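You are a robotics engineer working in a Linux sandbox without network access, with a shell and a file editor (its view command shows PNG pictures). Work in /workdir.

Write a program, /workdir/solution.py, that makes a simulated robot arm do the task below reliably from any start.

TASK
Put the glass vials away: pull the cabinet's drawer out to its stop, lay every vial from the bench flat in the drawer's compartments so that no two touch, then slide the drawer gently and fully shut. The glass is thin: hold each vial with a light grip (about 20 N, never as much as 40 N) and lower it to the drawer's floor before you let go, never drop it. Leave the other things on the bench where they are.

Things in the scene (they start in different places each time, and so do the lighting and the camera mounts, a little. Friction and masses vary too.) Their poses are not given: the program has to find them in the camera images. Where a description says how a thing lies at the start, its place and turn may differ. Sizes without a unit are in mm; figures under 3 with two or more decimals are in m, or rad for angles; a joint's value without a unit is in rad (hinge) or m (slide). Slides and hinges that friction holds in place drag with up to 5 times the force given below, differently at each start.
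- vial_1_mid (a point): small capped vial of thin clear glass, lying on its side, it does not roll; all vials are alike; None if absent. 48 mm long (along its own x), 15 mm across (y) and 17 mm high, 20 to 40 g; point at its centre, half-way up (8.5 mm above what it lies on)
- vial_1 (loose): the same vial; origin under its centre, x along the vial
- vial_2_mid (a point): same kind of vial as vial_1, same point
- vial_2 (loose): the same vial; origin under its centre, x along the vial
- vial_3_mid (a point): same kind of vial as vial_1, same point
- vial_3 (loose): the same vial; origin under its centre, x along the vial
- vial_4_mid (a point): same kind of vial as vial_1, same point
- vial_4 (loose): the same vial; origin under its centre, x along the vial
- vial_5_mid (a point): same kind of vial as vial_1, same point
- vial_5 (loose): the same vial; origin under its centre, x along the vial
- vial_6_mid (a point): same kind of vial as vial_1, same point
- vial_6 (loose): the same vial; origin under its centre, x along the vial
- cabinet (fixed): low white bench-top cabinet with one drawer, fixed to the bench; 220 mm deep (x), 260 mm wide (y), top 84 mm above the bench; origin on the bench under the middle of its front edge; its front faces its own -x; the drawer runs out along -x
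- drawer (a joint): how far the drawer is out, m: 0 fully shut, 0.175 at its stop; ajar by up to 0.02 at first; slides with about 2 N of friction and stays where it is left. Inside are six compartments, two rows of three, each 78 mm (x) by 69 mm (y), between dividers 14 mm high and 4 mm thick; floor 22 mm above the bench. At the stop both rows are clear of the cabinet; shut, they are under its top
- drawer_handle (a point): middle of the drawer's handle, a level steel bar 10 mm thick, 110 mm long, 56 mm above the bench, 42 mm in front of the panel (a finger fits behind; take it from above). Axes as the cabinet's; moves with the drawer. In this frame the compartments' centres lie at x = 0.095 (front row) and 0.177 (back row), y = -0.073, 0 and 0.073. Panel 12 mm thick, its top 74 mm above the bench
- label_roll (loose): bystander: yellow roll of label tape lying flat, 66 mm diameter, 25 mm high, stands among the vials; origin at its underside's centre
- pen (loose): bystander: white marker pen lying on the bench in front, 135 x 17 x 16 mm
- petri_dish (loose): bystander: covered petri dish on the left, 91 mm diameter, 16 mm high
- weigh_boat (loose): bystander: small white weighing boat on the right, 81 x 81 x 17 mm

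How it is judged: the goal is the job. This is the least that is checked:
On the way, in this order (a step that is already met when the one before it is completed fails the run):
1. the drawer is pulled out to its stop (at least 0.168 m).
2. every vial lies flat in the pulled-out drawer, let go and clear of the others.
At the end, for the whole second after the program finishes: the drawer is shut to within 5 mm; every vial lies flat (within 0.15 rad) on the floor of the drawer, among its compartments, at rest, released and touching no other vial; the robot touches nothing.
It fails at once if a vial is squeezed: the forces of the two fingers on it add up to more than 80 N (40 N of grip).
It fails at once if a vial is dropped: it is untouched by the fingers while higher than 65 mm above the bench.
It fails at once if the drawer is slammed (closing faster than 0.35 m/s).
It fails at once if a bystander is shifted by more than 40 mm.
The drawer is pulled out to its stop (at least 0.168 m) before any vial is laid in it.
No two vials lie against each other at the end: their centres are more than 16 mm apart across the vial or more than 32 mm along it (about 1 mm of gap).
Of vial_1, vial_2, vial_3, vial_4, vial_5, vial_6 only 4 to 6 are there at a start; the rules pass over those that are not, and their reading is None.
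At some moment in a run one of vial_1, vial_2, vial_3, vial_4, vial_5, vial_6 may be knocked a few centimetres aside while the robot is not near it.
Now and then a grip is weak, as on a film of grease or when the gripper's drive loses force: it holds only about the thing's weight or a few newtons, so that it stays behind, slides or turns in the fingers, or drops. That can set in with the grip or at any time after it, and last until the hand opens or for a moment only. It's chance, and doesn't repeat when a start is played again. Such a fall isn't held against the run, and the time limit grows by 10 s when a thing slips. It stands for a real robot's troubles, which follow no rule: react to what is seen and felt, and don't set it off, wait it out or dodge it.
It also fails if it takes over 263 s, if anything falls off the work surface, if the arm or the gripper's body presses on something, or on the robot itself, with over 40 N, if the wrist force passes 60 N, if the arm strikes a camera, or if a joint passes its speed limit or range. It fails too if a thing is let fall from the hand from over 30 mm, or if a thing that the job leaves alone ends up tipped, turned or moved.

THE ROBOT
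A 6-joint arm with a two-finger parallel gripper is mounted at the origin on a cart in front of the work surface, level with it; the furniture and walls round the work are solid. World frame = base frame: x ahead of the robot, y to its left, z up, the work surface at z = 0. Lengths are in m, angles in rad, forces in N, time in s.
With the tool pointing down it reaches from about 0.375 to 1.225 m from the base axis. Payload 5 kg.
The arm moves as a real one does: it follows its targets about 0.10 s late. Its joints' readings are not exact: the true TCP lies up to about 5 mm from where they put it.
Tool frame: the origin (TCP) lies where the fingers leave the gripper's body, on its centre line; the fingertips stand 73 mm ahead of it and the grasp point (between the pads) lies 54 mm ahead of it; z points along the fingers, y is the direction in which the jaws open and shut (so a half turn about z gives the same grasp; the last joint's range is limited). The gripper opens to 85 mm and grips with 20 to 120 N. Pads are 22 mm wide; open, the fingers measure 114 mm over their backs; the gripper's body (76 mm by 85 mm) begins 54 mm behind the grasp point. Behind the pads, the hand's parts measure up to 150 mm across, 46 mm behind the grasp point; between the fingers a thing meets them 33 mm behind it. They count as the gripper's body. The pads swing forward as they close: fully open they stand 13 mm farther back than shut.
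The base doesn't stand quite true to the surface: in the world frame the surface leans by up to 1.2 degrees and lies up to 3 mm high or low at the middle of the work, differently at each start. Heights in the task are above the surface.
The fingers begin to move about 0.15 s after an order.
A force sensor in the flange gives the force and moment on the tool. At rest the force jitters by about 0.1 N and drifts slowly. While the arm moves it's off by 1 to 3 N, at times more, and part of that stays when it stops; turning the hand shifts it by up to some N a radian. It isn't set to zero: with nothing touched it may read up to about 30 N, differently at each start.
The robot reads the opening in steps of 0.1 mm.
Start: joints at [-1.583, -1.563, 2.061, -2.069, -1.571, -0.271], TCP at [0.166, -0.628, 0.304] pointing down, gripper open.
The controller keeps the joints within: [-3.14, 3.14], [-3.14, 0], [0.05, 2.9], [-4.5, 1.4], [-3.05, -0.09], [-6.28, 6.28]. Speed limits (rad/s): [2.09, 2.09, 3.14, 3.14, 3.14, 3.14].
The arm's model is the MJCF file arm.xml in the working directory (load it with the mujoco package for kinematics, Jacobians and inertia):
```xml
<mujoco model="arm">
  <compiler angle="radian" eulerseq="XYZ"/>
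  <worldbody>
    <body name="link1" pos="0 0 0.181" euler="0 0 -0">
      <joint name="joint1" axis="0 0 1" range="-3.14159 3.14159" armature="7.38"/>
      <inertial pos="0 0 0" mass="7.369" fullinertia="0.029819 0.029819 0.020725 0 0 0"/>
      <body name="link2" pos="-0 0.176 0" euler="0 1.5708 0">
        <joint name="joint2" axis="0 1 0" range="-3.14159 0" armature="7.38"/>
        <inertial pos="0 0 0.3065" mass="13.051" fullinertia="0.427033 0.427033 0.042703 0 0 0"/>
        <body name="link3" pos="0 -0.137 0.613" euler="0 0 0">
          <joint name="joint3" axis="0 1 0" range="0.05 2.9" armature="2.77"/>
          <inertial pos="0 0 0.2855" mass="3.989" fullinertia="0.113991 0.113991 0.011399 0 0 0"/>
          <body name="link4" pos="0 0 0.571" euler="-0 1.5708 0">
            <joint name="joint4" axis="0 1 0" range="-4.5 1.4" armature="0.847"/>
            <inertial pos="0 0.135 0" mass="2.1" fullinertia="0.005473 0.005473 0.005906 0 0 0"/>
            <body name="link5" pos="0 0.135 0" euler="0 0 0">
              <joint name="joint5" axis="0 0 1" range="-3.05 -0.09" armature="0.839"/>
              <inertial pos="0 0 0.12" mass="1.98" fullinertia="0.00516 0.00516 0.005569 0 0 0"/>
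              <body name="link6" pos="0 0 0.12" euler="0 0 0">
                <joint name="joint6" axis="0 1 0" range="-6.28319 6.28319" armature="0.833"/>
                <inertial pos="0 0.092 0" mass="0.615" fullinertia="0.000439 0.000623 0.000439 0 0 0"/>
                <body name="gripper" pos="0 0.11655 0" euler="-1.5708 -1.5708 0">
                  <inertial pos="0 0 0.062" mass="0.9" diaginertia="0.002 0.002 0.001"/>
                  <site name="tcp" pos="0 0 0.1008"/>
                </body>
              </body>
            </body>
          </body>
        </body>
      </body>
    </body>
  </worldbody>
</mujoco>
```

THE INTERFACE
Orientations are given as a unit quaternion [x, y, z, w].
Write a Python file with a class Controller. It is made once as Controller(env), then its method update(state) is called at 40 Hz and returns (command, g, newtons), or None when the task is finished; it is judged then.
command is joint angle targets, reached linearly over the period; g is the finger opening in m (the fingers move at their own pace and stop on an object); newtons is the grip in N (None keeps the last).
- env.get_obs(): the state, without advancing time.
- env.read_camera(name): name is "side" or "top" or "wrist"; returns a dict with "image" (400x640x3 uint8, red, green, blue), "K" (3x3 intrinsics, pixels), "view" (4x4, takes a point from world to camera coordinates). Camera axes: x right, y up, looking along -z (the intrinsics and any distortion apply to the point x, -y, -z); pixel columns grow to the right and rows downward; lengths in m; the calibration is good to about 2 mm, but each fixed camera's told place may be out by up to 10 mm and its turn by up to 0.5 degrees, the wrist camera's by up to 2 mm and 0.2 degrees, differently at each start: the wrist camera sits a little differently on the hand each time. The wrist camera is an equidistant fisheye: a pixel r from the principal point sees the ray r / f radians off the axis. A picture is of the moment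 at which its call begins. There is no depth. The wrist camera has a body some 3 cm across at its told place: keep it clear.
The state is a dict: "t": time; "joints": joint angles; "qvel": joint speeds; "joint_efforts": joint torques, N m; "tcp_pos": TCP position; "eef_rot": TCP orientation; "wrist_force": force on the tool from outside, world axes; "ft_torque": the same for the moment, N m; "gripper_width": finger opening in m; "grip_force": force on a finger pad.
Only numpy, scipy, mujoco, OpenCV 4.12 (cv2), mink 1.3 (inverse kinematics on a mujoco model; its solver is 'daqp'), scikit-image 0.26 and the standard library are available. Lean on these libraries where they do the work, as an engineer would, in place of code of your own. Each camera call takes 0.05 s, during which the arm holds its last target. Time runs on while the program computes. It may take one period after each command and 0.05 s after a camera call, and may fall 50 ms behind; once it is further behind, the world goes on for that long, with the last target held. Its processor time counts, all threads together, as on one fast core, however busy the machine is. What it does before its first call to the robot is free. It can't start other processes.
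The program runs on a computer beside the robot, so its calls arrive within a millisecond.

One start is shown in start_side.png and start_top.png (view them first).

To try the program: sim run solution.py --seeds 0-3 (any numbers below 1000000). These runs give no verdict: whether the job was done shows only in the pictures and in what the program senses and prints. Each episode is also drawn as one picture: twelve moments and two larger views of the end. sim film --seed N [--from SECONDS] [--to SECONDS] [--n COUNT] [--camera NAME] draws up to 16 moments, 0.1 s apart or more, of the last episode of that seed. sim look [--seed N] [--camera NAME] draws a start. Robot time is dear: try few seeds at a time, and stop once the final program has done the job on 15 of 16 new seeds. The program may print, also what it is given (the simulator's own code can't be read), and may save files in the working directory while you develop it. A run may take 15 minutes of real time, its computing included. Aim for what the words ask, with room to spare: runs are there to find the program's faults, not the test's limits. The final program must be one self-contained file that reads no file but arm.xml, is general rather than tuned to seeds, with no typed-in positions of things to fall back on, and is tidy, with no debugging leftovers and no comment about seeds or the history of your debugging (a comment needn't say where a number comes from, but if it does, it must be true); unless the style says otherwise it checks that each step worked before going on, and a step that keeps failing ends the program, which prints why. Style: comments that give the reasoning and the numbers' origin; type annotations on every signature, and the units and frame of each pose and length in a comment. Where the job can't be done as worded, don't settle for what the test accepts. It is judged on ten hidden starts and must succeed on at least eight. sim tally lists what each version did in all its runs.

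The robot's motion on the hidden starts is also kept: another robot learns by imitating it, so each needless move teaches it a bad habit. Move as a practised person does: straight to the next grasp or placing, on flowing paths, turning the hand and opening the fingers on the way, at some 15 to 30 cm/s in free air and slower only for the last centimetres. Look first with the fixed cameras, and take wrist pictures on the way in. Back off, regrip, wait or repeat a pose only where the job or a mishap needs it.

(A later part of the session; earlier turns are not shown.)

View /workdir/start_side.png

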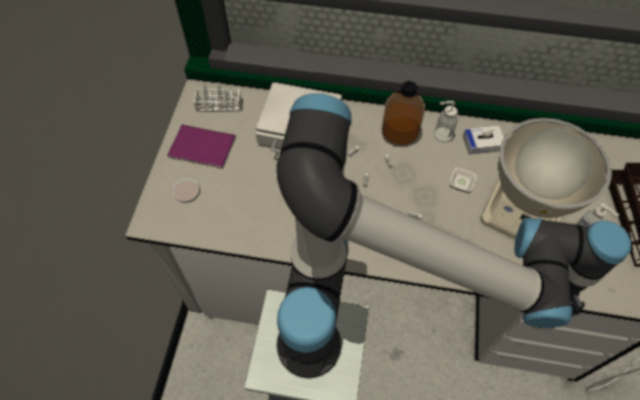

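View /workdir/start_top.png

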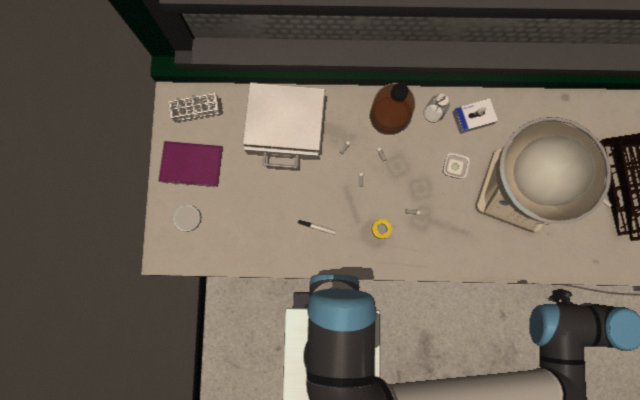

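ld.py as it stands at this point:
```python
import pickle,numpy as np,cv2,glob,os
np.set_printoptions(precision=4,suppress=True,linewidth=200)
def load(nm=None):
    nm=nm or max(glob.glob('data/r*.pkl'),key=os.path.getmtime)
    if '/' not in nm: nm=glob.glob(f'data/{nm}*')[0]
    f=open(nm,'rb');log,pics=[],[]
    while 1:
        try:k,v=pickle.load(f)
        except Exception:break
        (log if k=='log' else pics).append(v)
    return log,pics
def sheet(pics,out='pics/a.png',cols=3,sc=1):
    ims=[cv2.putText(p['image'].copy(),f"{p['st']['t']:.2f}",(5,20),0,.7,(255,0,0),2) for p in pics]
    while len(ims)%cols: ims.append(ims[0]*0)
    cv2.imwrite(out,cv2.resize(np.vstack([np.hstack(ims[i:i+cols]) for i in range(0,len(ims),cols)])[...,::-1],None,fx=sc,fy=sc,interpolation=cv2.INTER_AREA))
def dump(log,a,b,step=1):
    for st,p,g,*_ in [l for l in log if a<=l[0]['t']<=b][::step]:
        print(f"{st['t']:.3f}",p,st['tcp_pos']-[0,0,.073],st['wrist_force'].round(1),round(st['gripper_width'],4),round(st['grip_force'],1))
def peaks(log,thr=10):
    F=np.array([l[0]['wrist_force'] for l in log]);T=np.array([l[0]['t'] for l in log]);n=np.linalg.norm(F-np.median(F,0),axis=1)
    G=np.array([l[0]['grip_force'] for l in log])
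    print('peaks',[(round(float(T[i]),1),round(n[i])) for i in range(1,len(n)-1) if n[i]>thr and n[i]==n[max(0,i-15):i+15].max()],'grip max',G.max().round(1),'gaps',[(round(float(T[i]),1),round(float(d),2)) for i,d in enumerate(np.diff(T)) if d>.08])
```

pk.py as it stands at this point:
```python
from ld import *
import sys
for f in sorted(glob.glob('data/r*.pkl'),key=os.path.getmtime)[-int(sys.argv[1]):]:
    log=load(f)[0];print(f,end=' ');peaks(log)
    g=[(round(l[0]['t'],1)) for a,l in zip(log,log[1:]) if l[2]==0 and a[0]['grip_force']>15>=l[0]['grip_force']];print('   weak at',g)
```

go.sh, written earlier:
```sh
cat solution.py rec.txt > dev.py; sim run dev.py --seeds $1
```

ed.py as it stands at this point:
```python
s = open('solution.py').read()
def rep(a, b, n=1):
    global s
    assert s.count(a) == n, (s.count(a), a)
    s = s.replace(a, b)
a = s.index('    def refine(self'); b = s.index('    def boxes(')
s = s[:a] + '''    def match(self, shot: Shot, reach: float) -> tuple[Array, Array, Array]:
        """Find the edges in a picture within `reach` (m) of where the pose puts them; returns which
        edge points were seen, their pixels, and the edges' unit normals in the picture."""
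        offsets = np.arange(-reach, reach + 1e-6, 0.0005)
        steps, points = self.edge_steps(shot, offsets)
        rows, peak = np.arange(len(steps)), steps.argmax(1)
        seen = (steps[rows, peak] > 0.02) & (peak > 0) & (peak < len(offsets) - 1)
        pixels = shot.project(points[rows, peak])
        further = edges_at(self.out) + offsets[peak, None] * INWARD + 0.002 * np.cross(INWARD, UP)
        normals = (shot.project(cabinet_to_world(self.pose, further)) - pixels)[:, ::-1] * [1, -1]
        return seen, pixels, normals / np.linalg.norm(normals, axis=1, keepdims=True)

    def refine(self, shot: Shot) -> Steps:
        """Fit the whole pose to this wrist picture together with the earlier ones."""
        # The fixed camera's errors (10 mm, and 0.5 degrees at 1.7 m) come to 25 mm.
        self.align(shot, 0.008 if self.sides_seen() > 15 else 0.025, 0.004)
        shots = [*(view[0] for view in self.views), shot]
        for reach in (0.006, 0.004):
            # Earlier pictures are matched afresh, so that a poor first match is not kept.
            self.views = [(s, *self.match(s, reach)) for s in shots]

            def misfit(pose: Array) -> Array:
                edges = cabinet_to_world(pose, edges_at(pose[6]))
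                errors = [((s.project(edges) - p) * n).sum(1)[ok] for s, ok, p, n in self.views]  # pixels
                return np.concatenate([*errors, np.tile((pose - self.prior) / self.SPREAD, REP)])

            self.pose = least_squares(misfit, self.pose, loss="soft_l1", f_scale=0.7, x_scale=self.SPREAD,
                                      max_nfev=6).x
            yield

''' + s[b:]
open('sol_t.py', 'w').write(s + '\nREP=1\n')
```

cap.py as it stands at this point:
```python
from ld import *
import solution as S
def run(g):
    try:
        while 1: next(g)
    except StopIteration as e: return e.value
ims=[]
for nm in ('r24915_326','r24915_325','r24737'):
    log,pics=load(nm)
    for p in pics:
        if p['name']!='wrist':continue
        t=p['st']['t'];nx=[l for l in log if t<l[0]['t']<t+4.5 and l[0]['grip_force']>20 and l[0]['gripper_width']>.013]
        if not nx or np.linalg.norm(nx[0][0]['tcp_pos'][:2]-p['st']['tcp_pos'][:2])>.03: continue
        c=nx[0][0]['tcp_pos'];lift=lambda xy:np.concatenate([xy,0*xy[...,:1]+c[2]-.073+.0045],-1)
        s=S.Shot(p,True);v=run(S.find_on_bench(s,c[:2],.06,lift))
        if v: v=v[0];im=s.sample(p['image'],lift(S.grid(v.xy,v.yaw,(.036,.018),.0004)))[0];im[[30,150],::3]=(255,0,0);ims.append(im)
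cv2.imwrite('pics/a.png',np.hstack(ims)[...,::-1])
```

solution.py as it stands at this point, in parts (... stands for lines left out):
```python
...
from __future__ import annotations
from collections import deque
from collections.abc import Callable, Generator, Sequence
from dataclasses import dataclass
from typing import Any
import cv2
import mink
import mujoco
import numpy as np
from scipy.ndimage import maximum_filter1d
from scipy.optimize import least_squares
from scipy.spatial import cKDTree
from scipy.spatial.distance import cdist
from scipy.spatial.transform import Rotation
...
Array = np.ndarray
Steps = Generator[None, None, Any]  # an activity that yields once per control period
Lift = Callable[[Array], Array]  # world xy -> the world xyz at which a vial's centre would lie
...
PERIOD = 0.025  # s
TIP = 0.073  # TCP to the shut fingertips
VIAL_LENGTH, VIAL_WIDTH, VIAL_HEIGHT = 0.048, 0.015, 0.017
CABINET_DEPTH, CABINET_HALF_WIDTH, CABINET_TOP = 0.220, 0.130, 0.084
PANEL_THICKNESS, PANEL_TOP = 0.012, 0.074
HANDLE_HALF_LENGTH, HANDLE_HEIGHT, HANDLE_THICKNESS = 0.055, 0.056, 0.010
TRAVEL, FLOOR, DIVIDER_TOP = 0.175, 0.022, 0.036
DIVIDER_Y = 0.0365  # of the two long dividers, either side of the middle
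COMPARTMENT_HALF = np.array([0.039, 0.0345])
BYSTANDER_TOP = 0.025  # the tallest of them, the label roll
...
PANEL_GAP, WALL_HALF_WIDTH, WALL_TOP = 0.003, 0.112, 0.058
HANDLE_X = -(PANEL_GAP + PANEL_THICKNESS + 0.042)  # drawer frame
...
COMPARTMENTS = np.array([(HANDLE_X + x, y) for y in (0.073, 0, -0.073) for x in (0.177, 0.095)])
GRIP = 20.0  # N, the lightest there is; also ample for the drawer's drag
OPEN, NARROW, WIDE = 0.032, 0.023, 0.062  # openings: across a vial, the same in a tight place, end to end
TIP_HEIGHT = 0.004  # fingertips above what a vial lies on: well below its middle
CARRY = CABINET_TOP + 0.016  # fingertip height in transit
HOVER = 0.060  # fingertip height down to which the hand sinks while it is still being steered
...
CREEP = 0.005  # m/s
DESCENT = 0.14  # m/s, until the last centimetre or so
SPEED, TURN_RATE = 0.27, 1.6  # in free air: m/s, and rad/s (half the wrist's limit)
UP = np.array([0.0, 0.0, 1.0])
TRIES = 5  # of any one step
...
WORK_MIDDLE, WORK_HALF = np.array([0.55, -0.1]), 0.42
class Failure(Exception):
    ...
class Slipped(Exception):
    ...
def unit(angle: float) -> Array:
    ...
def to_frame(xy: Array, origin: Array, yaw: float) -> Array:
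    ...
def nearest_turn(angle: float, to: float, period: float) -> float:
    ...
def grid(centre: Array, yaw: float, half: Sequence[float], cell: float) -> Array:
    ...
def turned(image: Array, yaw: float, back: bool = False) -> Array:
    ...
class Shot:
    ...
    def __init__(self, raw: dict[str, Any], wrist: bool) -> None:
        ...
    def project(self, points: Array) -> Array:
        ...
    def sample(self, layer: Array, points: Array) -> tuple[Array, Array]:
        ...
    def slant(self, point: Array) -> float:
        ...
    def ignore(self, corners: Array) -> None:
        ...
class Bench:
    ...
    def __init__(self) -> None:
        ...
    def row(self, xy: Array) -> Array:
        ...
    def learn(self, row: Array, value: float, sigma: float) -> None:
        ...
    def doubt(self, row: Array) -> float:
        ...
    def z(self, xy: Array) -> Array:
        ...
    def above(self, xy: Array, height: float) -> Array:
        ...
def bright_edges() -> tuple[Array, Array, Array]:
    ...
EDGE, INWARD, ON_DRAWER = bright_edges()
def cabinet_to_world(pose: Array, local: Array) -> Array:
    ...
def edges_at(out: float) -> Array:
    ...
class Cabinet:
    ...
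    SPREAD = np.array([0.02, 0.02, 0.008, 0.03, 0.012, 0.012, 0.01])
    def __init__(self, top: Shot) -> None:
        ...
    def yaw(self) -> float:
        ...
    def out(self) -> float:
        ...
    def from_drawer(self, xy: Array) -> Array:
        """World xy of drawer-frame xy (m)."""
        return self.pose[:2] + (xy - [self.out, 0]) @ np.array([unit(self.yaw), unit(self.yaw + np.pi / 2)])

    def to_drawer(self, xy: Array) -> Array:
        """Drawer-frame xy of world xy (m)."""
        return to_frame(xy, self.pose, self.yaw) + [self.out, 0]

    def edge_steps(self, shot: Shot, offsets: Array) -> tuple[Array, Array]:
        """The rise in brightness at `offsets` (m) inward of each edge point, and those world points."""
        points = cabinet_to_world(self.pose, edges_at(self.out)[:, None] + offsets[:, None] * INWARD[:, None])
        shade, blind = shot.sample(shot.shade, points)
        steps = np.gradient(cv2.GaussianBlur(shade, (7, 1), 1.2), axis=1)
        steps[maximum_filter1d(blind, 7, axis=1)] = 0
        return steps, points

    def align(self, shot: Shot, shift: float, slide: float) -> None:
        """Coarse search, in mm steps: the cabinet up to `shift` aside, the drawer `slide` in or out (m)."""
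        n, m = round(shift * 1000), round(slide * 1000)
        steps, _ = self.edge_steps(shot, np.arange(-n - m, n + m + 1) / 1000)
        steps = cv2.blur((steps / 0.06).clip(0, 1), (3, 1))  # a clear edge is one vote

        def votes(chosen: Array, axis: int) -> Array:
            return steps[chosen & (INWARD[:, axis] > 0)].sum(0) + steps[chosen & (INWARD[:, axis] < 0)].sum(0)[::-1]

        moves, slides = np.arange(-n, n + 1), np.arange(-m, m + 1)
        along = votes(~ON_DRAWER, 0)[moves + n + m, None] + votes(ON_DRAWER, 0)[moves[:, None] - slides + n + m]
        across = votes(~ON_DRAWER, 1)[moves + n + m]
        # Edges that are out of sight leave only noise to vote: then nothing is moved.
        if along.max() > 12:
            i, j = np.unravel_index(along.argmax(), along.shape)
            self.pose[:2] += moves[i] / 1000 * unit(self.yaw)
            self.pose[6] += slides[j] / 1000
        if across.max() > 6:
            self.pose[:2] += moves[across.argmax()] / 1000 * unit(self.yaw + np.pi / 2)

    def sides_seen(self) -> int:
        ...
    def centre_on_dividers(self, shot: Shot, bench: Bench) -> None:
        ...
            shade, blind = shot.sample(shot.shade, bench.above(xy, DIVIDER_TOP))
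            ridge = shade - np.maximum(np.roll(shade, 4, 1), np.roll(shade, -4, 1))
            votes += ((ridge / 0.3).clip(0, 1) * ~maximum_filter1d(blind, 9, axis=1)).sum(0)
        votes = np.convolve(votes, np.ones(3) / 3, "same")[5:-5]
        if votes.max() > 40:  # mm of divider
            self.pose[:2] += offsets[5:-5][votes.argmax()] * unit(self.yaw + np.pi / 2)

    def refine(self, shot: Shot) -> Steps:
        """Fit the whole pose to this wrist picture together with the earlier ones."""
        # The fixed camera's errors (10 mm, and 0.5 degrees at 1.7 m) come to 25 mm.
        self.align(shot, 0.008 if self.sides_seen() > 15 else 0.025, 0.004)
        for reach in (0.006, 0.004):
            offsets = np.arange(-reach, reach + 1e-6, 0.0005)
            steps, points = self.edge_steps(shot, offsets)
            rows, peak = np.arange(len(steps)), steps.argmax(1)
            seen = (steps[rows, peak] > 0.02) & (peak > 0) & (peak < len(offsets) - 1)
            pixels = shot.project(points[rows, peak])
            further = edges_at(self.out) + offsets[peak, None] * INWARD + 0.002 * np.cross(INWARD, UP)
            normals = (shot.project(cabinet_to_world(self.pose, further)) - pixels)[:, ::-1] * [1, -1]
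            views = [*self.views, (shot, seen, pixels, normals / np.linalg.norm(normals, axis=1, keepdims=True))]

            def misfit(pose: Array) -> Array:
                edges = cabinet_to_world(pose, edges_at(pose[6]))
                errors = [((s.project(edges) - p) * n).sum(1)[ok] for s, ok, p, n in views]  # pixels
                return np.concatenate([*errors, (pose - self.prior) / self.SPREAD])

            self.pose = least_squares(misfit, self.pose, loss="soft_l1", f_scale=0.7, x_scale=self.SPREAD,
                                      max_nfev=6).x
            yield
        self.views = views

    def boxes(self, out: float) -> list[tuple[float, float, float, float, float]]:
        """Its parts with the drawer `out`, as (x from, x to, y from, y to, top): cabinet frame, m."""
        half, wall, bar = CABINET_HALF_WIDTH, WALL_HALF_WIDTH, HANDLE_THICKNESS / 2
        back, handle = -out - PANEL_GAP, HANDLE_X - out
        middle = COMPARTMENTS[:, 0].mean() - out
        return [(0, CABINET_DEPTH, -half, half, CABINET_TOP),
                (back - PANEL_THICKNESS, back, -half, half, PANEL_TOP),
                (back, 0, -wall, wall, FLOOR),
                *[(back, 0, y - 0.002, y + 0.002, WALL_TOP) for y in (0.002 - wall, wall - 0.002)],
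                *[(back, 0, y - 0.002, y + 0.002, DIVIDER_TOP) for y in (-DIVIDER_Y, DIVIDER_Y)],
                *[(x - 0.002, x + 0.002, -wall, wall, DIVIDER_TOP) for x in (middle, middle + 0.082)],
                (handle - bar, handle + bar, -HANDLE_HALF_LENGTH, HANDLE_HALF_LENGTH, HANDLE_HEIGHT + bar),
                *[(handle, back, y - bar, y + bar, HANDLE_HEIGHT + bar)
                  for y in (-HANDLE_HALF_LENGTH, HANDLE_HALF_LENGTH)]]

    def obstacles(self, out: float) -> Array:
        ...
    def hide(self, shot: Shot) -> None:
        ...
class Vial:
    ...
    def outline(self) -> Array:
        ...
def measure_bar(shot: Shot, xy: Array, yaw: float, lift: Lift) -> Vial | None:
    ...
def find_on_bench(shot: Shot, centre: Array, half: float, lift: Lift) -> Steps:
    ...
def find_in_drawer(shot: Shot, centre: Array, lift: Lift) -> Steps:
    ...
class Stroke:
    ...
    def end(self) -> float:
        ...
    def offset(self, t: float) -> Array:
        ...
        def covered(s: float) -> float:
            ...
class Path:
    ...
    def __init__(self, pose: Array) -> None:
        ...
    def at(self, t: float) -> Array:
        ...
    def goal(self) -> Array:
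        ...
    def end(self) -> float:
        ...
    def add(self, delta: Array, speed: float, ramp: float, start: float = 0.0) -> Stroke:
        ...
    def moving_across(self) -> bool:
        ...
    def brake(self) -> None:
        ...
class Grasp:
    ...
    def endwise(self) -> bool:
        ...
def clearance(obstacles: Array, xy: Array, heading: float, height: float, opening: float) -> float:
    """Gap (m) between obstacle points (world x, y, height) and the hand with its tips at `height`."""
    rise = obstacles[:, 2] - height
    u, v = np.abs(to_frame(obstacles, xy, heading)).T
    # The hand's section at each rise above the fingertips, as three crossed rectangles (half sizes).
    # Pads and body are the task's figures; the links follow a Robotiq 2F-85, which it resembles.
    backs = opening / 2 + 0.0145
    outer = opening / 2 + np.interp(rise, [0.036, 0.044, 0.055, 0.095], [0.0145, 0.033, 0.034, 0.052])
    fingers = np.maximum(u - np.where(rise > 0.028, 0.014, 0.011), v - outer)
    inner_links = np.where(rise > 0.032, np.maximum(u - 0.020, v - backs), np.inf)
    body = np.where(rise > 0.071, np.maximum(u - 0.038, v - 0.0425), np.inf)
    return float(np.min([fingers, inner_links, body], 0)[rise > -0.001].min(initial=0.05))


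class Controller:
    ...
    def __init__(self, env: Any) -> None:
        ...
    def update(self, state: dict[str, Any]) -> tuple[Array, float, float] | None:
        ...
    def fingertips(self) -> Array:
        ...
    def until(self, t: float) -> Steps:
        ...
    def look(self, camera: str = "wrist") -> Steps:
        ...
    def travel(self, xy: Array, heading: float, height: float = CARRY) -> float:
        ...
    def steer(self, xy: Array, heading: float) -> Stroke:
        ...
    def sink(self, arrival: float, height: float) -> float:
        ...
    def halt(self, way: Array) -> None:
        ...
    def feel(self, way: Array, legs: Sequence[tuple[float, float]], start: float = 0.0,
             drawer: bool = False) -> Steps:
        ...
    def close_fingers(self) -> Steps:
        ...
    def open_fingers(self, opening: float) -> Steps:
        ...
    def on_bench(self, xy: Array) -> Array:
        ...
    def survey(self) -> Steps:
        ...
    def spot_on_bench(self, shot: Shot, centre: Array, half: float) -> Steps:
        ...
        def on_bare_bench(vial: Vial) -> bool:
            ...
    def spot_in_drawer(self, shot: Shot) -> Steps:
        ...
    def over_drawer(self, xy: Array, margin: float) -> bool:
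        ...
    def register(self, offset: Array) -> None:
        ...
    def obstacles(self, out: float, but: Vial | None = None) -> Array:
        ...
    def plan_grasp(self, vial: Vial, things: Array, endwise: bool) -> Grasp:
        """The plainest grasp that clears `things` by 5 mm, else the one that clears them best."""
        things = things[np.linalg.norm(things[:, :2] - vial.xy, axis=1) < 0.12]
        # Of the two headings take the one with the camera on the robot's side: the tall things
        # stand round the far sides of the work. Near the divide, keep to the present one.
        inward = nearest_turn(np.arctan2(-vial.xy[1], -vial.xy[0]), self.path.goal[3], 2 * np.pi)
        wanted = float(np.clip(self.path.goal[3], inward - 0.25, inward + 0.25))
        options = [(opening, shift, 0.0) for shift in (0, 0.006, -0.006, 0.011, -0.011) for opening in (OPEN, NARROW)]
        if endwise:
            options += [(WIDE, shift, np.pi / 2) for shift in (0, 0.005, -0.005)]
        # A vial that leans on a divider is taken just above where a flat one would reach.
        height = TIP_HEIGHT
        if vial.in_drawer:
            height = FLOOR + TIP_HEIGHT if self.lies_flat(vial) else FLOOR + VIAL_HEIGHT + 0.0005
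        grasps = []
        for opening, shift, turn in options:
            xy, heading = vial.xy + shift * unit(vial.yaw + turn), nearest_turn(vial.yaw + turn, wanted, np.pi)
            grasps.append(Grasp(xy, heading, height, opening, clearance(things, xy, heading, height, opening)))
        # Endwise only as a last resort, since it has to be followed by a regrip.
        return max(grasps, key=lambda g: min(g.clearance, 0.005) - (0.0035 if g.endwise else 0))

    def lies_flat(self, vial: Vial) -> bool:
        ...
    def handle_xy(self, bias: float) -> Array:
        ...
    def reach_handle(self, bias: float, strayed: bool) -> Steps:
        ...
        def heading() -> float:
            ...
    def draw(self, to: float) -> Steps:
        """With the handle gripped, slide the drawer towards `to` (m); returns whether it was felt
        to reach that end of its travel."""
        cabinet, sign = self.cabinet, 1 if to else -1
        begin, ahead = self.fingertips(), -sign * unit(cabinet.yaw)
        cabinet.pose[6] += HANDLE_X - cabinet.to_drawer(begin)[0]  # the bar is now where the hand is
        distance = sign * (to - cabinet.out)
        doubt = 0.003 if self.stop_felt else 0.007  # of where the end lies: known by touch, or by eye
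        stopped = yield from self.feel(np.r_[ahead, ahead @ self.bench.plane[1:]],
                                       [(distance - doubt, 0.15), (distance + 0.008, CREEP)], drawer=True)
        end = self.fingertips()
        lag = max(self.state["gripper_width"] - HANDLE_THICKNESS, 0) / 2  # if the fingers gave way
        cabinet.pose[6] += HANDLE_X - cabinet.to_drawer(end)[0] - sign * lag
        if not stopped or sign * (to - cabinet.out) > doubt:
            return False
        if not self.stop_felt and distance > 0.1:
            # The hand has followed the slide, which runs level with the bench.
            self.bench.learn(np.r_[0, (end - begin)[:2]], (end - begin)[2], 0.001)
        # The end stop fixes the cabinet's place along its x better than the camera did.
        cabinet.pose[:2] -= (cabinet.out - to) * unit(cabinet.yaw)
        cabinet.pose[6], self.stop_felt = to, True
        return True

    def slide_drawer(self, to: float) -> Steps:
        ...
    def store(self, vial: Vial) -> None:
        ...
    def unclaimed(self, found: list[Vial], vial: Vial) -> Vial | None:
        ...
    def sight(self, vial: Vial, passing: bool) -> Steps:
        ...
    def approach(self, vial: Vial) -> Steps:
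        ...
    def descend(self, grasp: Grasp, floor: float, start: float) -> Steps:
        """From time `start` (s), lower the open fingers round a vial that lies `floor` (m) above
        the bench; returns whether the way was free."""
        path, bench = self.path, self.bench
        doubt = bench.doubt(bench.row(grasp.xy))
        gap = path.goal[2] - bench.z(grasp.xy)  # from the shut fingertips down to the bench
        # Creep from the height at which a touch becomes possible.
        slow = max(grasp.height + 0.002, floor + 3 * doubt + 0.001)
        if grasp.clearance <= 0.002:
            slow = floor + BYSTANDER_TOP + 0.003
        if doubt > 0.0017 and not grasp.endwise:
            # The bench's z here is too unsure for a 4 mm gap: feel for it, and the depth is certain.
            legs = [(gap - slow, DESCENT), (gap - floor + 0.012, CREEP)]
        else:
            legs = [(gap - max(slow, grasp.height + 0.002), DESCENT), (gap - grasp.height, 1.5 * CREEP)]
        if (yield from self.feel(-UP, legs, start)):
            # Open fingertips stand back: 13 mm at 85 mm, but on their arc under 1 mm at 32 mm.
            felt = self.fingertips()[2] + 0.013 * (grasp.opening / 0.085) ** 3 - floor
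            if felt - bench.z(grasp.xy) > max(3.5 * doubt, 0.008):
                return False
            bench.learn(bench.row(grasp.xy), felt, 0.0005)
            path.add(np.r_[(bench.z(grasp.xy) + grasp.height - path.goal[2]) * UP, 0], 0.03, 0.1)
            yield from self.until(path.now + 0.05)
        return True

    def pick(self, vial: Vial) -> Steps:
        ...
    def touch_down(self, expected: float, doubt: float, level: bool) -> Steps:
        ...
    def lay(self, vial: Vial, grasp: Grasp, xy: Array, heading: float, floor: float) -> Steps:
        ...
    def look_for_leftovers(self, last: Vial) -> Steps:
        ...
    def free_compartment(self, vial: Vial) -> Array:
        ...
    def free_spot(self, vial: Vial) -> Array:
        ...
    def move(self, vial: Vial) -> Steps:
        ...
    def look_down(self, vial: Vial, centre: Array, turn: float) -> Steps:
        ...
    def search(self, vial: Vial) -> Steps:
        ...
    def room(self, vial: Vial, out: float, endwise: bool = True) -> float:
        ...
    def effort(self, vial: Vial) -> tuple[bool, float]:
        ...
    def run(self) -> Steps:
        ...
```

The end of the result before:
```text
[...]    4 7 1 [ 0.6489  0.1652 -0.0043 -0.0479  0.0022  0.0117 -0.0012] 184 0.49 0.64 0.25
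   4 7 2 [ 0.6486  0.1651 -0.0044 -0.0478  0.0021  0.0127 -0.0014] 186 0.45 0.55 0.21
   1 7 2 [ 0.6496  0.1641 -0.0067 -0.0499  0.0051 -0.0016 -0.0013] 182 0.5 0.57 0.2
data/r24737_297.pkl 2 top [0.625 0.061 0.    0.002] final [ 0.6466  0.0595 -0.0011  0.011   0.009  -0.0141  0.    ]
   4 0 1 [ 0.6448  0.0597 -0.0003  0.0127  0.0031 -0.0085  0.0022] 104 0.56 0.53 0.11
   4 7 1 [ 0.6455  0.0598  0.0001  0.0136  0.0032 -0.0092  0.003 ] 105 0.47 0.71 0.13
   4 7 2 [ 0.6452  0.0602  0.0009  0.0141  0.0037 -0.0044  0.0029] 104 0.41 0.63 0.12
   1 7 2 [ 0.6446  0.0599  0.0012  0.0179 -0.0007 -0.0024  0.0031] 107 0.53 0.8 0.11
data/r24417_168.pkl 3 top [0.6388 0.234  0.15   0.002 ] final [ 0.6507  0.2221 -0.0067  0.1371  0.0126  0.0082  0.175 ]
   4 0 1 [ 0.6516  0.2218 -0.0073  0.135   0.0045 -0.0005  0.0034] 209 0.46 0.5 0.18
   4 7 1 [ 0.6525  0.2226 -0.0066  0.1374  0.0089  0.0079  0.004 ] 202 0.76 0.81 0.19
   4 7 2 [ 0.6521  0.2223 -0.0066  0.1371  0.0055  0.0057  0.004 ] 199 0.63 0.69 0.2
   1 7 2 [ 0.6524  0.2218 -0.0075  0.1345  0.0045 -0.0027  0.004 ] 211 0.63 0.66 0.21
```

```bash
cd /workdir && cat > ed.py <<'EOF'
s = open('solution.py').read()
def rep(a, b, n=1):
    global s
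    assert s.count(a) == n, (s.count(a), a)
    s = s.replace(a, b)
a = s.index('    def refine(self'); b = s.index('    def boxes(')
s = s[:a] + '''    def match(self, shot: Shot, reach: float) -> tuple[Array, Array, Array]:
        """Find the edges in a picture within `reach` (m) of where the pose puts them; returns which
        edge points were seen, their pixels, and the edges' unit normals in the picture."""
        offsets = np.arange(-reach, reach + 1e-6, 0.0005)
        steps = self.edge_steps(shot, offsets)
        peak = steps.argmax(1)
        seen = (steps.max(1) > 0.02) & (peak > 0) & (peak < len(offsets) - 1)
        found = edges_at(self.out) + offsets[peak, None] * INWARD
        # Motion smears an edge, and the log's steepest step lies at the smear's dark end. The edge
        # is at the centroid of the rise in plain brightness.
        window = np.arange(-7, 8) * 0.0005
        for _ in range(2):
            across = cabinet_to_world(self.pose, found[:, None] + window[:, None] * INWARD[:, None])
            rise = np.gradient(np.exp(shot.sample(shot.shade, across)[0]), axis=1).clip(1e-6)
            found += (rise @ window / rise.sum(1))[:, None] * INWARD
        pixels, further = (shot.project(cabinet_to_world(self.pose, found + step * np.cross(INWARD, UP)))
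                           for step in (0, 0.002))
        normals = (further - pixels)[:, ::-1] * [1, -1]
        return seen, pixels, normals / np.linalg.norm(normals, axis=1, keepdims=True)

    def refine(self, shot: Shot) -> Steps:
        """Fit the whole pose to this wrist picture together with the earlier ones."""
        # The fixed camera's errors (10 mm, and 0.5 degrees at 1.7 m) come to 25 mm.
        self.align(shot, 0.008 if self.sides_seen() > 15 else 0.025, 0.004)
        for reach in (0.006, 0.004):
            views = [*self.views, (shot, *self.match(shot, reach))]

            def misfit(pose: Array) -> Array:
                edges = cabinet_to_world(pose, edges_at(pose[6]))
                errors = [((s.project(edges) - p) * n).sum(1)[ok] for s, ok, p, n in views]  # pixels
                # The points along an edge share their errors, so the prior has to count several times.
                return np.concatenate([*errors, np.tile((pose - self.prior) / self.SPREAD, 4)])

            self.pose = least_squares(misfit, self.pose, loss="soft_l1", f_scale=0.7, x_scale=self.SPREAD,
                                      max_nfev=6).x
            yield
        self.views = views

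''' + s[b:]
rep('''offsets: Array) -> tuple[Array, Array]:
        """The rise in brightness at `offsets` (m) inward of each edge point, and those world points."""''', '''offsets: Array) -> Array:
        """The rise in log brightness at `offsets` (m) inward of each edge point."""''')
rep("        return steps, points\n", "        return steps\n")
rep("steps, _ = self.edge_steps(", "steps = self.edge_steps(")
rep('''        stopped = yield from self.feel(np.r_[ahead, ahead @ self.bench.plane[1:]],
                                       [(distance - doubt, 0.15), (distance + 0.008, CREEP)], drawer=True)
''', '''        # The middle leg keeps the bump mild should the end come twice as early as that.
        legs = [(distance - 2 * doubt, 0.15), (distance - doubt, 3 * CREEP), (distance + 0.008, CREEP)]
        stopped = yield from self.feel(np.r_[ahead, ahead @ self.bench.plane[1:]], legs, drawer=True)
''')
rep("        if not stopped or sign * (to - cabinet.out) > doubt:", "        if not stopped or sign * (to - cabinet.out) > doubt + 0.001:")
rep("[0.0145, 0.033, 0.034, 0.052])", "[0.0145, 0.033, 0.036, 0.057])")
rep('''        # Endwise only as a last resort, since it has to be followed by a regrip.
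        return max(grasps, key=lambda g: min(g.clearance, 0.005) - (0.0035 if g.endwise else 0))''',
'''        # Endwise only as a last resort, since it has to be followed by a regrip. After a try that
        # failed, more room is worth a less plain grasp.
        enough = 0.005 * max(vial.tries, 1)
        return max(grasps, key=lambda g: min(g.clearance, enough) - (0.0035 if g.endwise else 0))''')
rep('''        if (yield from self.feel(-UP, legs, start)):
            # Open''', '''        if (yield from self.feel(-UP, legs, start)):
            if np.linalg.norm((self.forces[-1] - rest)[:2]) > 5:  # pushed aside: a link is rubbing on an edge
                return False
            # Open''')
rep('''        path, bench = self.path, self.bench
        doubt = bench.doubt(bench.row(grasp.xy))''', '''        path, bench, rest = self.path, self.bench, np.mean(self.forces, 0)
        doubt = bench.doubt(bench.row(grasp.xy))''')
open('solution.py', 'w').write(s)
EOF
python ed.py; python - <<'EOF'
import os;os.chdir('/workdir')
from ld import *
# lateral force at fingertip probes in earlier runs
for nm in ['r26736_951','r26501_837','r26501_838','r26042_686','r25841_656','r24915_326','r24915_325']:
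    log,p=load(nm);F=np.array([l[0]['wrist_force'] for l in log]);T=np.array([l[0]['t'] for l in log]);W=np.array([l[0]['gripper_width'] for l in log]);Z=np.array([l[0]['tcp_pos'][2]-.073 for l in log])
    i=np.argmax((Z<.015)&(F[:,2]-np.median(F[:,2])>6));j=np.where((Z>.075)&(T<T[i]))[0][-1]
    print(nm,T[i],[(F[k]-F[j-12:j].mean(0)).round(1) for k in (i-3,i,i+1,i+2)])
EOF
python lay.py | grep '\[(' 
```

```text
r26736_951 7.525 [array([-0. , -1.1, -0.3]), array([-3.8,  0.2,  9.2]), array([-7.1,  0.5, 14.9]), array([-4.8, -0.2,  8. ])]
r26501_837 14.325 [array([ 0.1,  0.4, -0.4]), array([-2.8,  2.2, 10.6]), array([-6.4,  3.8, 20.2]), array([-5.1,  3.8, 12.9])]
r26501_838 13.125 [array([-0.8,  0. , -0.3]), array([-4.1,  1.4,  9.4]), array([-3.1,  1.7,  5.4]), array([-0.5,  0.4,  0.2])]
r26042_686 7.2 [array([ 0.2, -0.9,  0.1]), array([-2.9,  0.8,  8.5]), array([-6.6,  2.2, 17.6]), array([-5.2,  1.2, 11.1])]
r25841_656 6.85 [array([-0.3, -0.7, -0.5]), array([-4.6,  0.9,  9.4]), array([-2.4,  0.4,  4.5]), array([-0.7, -0.7,  0.1])]
r24915_326 12.475 [array([ 0.4,  1. , -0.1]), array([-3.5,  2.4, 10.2]), array([-7. ,  3.5, 18. ]), array([-4.7,  2.8, 11.2])]
r24915_325 14.625 [array([-0.6,  0.2, -0.3]), array([-5.6,  3. , 12.9]), array([-3.6,  2.1,  6.8]), array([-0.8,  0.2, -0.6])]
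108 [ 0.7097  0.0541 -0.05    0.001 ] 6 0.53 0.015 contrast 0.06 clr 0.018 [([-0.059, -0.15], 0.018, False)]
110 [0.643 0.076 0.    0.002] 5 0.61 0.017 contrast 0.04 clr 0.018 [([-0.084, -0.092], 0.018, False)]
119 [ 0.6855  0.1162 -0.075   0.009 ] 6 0.77 0.019 contrast 0.06 clr 0.013 [([-0.073, -0.116], 0.013, False)]
128 [0.657 0.077 0.    0.   ] 5 0.54 0.016 contrast 0.04 clr 0.004 [([-0.148, -0.156], 0.05, False)]
129 [0.5743 0.0587 0.1    0.011 ] 3 0.72 0.008 contrast 0.07 clr 0.026 [([-0.162, -0.11], 0.05, False)]
132 [0.6239 0.143  0.075  0.013 ] 6 0.69 0.016 contrast 0.1 clr -0.003 [([0.094, -0.182], 0.006, True)]
```

```bash
cd /workdir && cat > ed.py <<'EOF'
s = open('solution.py').read()
def rep(a, b, n=1):
    global s
    assert s.count(a) == n, (s.count(a), a)
    s = s.replace(a, b)
rep("> doubt + 0.001:", "> 2 * doubt:")
rep("doubt = 0.003 if self.stop_felt", "doubt = 0.002 if self.stop_felt")
rep('''            if np.linalg.norm((self.forces[-1] - rest)[:2]) > 5:  # pushed aside: a link is rubbing on an edge
''', '''            load = self.forces[-1] - rest
            if np.linalg.norm(load[:2]) > load[2]:  # more aside than up: a link is rubbing on an edge
''')
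open('solution.py', 'w').write(s)
EOF
python ed.py;  sh go.sh 132,108 2>&1 | grep -v sight; python pk.py 2
```

```text
seed 132: stopped at 7.83 s: the force at the wrist passed 60 N (7.83 s)
  peaks (forces smoothed over 0.04 s; joint_speed as a share of its limit): {'wrist_N': 60.1, 'joint_speed': 0.55}
  printed:
    data/r27221_223.pkl
      7.2-7.8 feel empty True h=19.3 legs [47.3 72. ] plane [0. 0. 0.]  
    The fingers met something on the way down; looking again.
seed 108: ran (68.78 s)
  peaks (forces smoothed over 0.04 s; joint_speed as a share of its limit): {'wrist_N': 13.88, 'joint_speed': 0.54}
  printed:
    data/r27222_224.pkl
      3.6-6.5 feel empty True h=2.0 legs [48.1 72. ] plane [0. 0. 0.]  
      6.9 grip 0.0143 25.3
      8.2-9.8 feel held True h=3.4 legs [49.4 54.7 81. ] plane [0.0025 0.0023 0.0003]  
      11.7-12.3 feel empty False h=43.9 legs [43.5] plane [0.0024 0.0039 0.0078]  
      12.8 grip 0.0091 27.0
      12.8-16.1 feel drawer True h=37.7 legs [156.7 163.7 178.7] plane [0.0024 0.0039 0.0078] out -0.1745 [ 0.693   0.0569  0.0004 -0.0277  0.0054 -0.0014  0.0043]
      18.1-19.3 feel empty False h=4.2 legs [54. 56.] plane [0.0015 0.0147 0.0057]  
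      19.6 grip 0.0143 23.6
      21.6-23.7 feel held True h=26.9 legs [22.5 28.6 58.9] plane [0.0015 0.0147 0.0057]  
      25.9-26.9 feel empty False h=4.3 legs [54. 56.] plane [0.0015 0.0146 0.0087]  
      27.3 grip 0.0143 23.7
      29.2-30.9 feel held True h=26.1 legs [26.2 31.6 58.9] plane [0.0015 0.0146 0.0087]  
      33.4-34.5 feel empty False h=4.2 legs [54. 56.] plane [0.0015 0.0146 0.0088]  
      34.9 grip 0.0143 23.4
      37.0-38.8 feel held True h=26.8 legs [25.  30.7 58.9] plane [0.0015 0.0146 0.0088]  
      40.9-42.1 feel empty False h=4.3 legs [54.1 56.1] plane [0.0013 0.0167 0.009 ]  
      42.5 grip 0.0143 23.5
      44.5-46.1 feel held True h=25.8 legs [26.2 31.7 58.9] plane [0.0013 0.0167 0.009 ]  
      48.4-49.5 feel empty False h=4.2 legs [54. 56.] plane [0.0013 0.0172 0.0087]  
      49.9 grip 0.0143 23.7
      51.7-53.1 feel held True h=26.1 legs [27.2 32.5 58.9] plane [0.0013 0.0172 0.0087]  
      55.7-56.9 feel empty False h=4.2 legs [53.9 55.9] plane [0.0013 0.0173 0.0087]  
      57.2 grip 0.0143 24.0
      59.5-61.0 feel held True h=26.1 legs [27.  32.3 58.9] plane [0.0013 0.0173 0.0087]  
      62.8-63.5 feel empty False h=43.2 legs [60.] plane [0.0013 0.0173 0.0087]  
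      64.0 grip 0.0091 27.1
      64.0-66.4 feel drawer True h=40.1 legs [169.1 171.1 181.1] plane [0.0013 0.0173 0.0087] out 0.0005 [ 0.6933  0.0538  0.0004 -0.0277  0.0054 -0.0014  0.1731]
    Done: 6 vials are in the drawer, and it is shut.
seed 108 drawn, picture: /workdir/pics/film_26_108.png
seed 132 drawn, picture: /workdir/pics/film_26_132.png
2 run
data/r27221_223.pkl peaks [] grip max 44.6 gaps []
   weak at []
data/r27222_224.pkl peaks [(12.7, 13), (13.7, 12), (16.1, 18), (66.4, 18)] grip max 28.1 gaps []
   weak at []
```

```bash
cd /workdir && python -c "
from ld import *
log,pics=load('r27221_223');dump(log,2.5,7.3,8);dump(log,7.3,8);sheet(pics[1:])
"; sim film --seed 132 --from 6.0 --to 7.8 --n 4 --camera wrist
```

View /workdir/pics/a.png

```text
2.500 [ 0.4623 -0.3218  0.1596 -2.912 ] [ 0.4414 -0.3437  0.1647] [ 5.6 -1.6  0.9] 0.0854 0.0
2.700 [ 0.4992 -0.2835  0.1507 -3.112 ] [ 0.4784 -0.3054  0.1558] [ 6.9 -0.9  0.5] 0.0854 0.0
2.900 [ 0.5362 -0.2452  0.1418 -3.3119] [ 0.5153 -0.2671  0.1469] [ 7.1 -1.6 -0.3] 0.0854 0.0
3.100 [ 0.5732 -0.2069  0.1329 -3.5119] [ 0.5523 -0.2288  0.138 ] [ 6.7 -2.3 -0.6] 0.0854 0.0
3.350 [ 0.6176 -0.1556  0.1218 -3.7619] [ 0.5982 -0.1806  0.1269] [ 5.8 -2.4 -0.1] 0.083 0.0
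3.550 [ 0.652  -0.1126  0.1128 -3.9619] [ 0.632  -0.1362  0.1179] [ 6.9 -1.3 -0.8] 0.0621 0.0
3.800 [ 0.693  -0.0702  0.1019 -4.2131] [ 0.6763 -0.0877  0.1071] [ 6.3 -1.5 -0.6] 0.062 0.0
4.000 [ 0.7049 -0.0579  0.0857 -4.2927] [ 0.7002 -0.0629  0.0958] [ 6.6 -0.7 -0.1] 0.062 0.0
4.250 [ 0.705  -0.0577  0.0644 -4.2548] [ 0.7053 -0.0575  0.0736] [ 5.6 -2.3 -0.7] 0.0595 0.0
4.450 [ 0.7029 -0.0594  0.06   -4.0148] [ 0.7041 -0.0583  0.0611] [ 5.2 -1.9  0.2] 0.03 0.0
4.650 [ 0.7001 -0.0616  0.06   -3.6949] [ 0.7016 -0.0603  0.06  ] [ 6.2 -1.5  0. ] 0.023 0.0
4.850 [ 0.6973 -0.0638  0.06   -3.3749] [ 0.6989 -0.0625  0.06  ] [ 6.8 -2.2 -0.1] 0.023 0.0
5.050 [ 0.6945 -0.066   0.06   -3.0549] [ 0.6961 -0.0648  0.06  ] [ 7.1 -2.3 -0.7] 0.023 0.0
5.250 [ 0.6921 -0.0679  0.06   -2.7806] [ 0.6933 -0.0669  0.06  ] [ 6.8 -1.  -0.5] 0.023 0.0
5.450 [ 0.6914 -0.0684  0.06   -2.7083] [ 0.6916 -0.0682  0.06  ] [ 7.1 -1.7  0.4] 0.023 0.0
5.700 [ 0.6914 -0.0684  0.06   -2.7093] [ 0.6914 -0.0684  0.06  ] [ 7.2 -1.8  0.1] 0.023 0.0
5.900 [ 0.6919 -0.0679  0.06   -2.8142] [ 0.6916 -0.0682  0.06  ] [ 7.2 -1.5 -0.2] 0.0363 0.0
6.100 [ 0.6932 -0.0665  0.06   -3.1083] [ 0.6924 -0.0673  0.06  ] [ 7.1 -1.6 -0.5] 0.0618 0.0
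6.300 [ 0.6947 -0.065   0.06   -3.4283] [ 0.6939 -0.0659  0.06  ] [ 6.3 -1.7  0.1] 0.062 0.0
6.500 [ 0.6961 -0.0635  0.06   -3.7483] [ 0.6953 -0.0643  0.06  ] [ 6.6 -1.4 -0.2] 0.062 0.0
6.700 [ 0.6976 -0.062   0.06   -4.0669] [ 0.6967 -0.0628  0.06  ] [ 5.8 -1.9 -0.8] 0.062 0.0
6.900 [ 0.6985 -0.061   0.06   -4.2767] [ 0.6981 -0.0615  0.06  ] [ 5.8 -1.9 -0.5] 0.062 0.0
7.100 [ 0.6986 -0.0609  0.06   -4.3002] [ 0.6986 -0.0609  0.06  ] [ 5.6 -2.3 -0.4] 0.062 0.0
7.300 [ 0.6986 -0.0609  0.0595 -4.2968] [ 0.6986 -0.0609  0.06  ] [ 6.2 -2.7  0.1] 0.062 0.0
7.325 [ 0.6986 -0.0609  0.0588 -4.2922] [ 0.6986 -0.0609  0.06  ] [ 6.  -2.5  0.2] 0.062 0.0
7.350 [ 0.6985 -0.061   0.0577 -4.2849] [ 0.6986 -0.0609  0.0599] [ 6.2 -2.6 -0. ] 0.062 0.0
7.375 [ 0.6984 -0.0611  0.0562 -4.2743] [ 0.6986 -0.0609  0.0597] [ 6.3 -2.7  0.2] 0.062 0.0
7.400 [ 0.6983 -0.0612  0.0542 -4.2601] [ 0.6987 -0.061   0.0594] [ 6.  -2.2  0.8] 0.0595 0.0
7.425 [ 0.6982 -0.0613  0.0518 -4.2421] [ 0.6987 -0.061   0.0588] [ 6.3 -2.5  0.3] 0.0561 0.0
7.450 [ 0.6981 -0.0614  0.049  -4.2201] [ 0.6987 -0.0611  0.0578] [ 6.4 -2.4  0.8] 0.0525 0.0
7.475 [ 0.6979 -0.0616  0.0458 -4.1943] [ 0.6986 -0.0612  0.0565] [ 6.3 -2.   0.5] 0.0489 0.0
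7.500 [ 0.6977 -0.0618  0.0425 -4.1649] [ 0.6986 -0.0612  0.0548] [ 6.2 -2.3  1.1] 0.0451 0.0
7.525 [ 0.6975 -0.062   0.039  -4.1322] [ 0.6985 -0.0613  0.0526] [ 6.6 -2.1  1.1] 0.0414 0.0
7.550 [ 0.6972 -0.0622  0.0355 -4.0968] [ 0.6984 -0.0615  0.0501] [ 6.5 -1.6  0.8] 0.0375 0.0
7.575 [ 0.697  -0.0625  0.032  -4.0592] [ 0.6982 -0.0616  0.0473] [ 6.1 -1.5  1. ] 0.0338 0.0
7.600 [ 0.6967 -0.0627  0.0286 -4.0201] [ 0.698  -0.0618  0.0441] [ 6.2 -1.3  0.1] 0.03 0.0
7.625 [ 0.6964 -0.063   0.0254 -3.9802] [ 0.6977 -0.062   0.0408] [ 5.8 -2.5 -0. ] 0.0263 0.0
7.650 [ 0.6961 -0.0633  0.0224 -3.9402] [ 0.6975 -0.0622  0.0374] [ 6.  -2.1 -0.6] 0.0236 0.0
7.675 [ 0.6959 -0.0635  0.0199 -3.9002] [ 0.6972 -0.0624  0.034 ] [ 6.2 -1.5 -0.4] 0.0231 0.0
7.700 [ 0.6956 -0.0638  0.0177 -3.8602] [ 0.6969 -0.0627  0.0307] [ 6.6 -2.3 -1.2] 0.023 0.0
7.725 [ 0.6953 -0.0641  0.016  -3.8202] [ 0.6966 -0.0629  0.0274] [ 6.3 -1.4 -0.5] 0.023 0.0
7.750 [ 0.695  -0.0643  0.0147 -3.7802] [ 0.6963 -0.0631  0.0244] [ 6.8 -1.9 -1. ] 0.023 0.0
7.775 [ 0.6948 -0.0646  0.0138 -3.7402] [ 0.6959 -0.0634  0.0217] [ 6.7 -2.2 -1.3] 0.023 0.0
7.800 [ 0.6945 -0.0649  0.0205 -3.7002] [ 0.6957 -0.0637  0.0195] [-10.4   3.4  80.2] 0.023 44.6
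7.825 [ 0.6945 -0.0649  0.0196 -3.7002] [ 0.6968 -0.0644  0.0193] [-8.2  0.8 87.2] 0.023 44.5
picture: /workdir/pics/part_3_132.png
```

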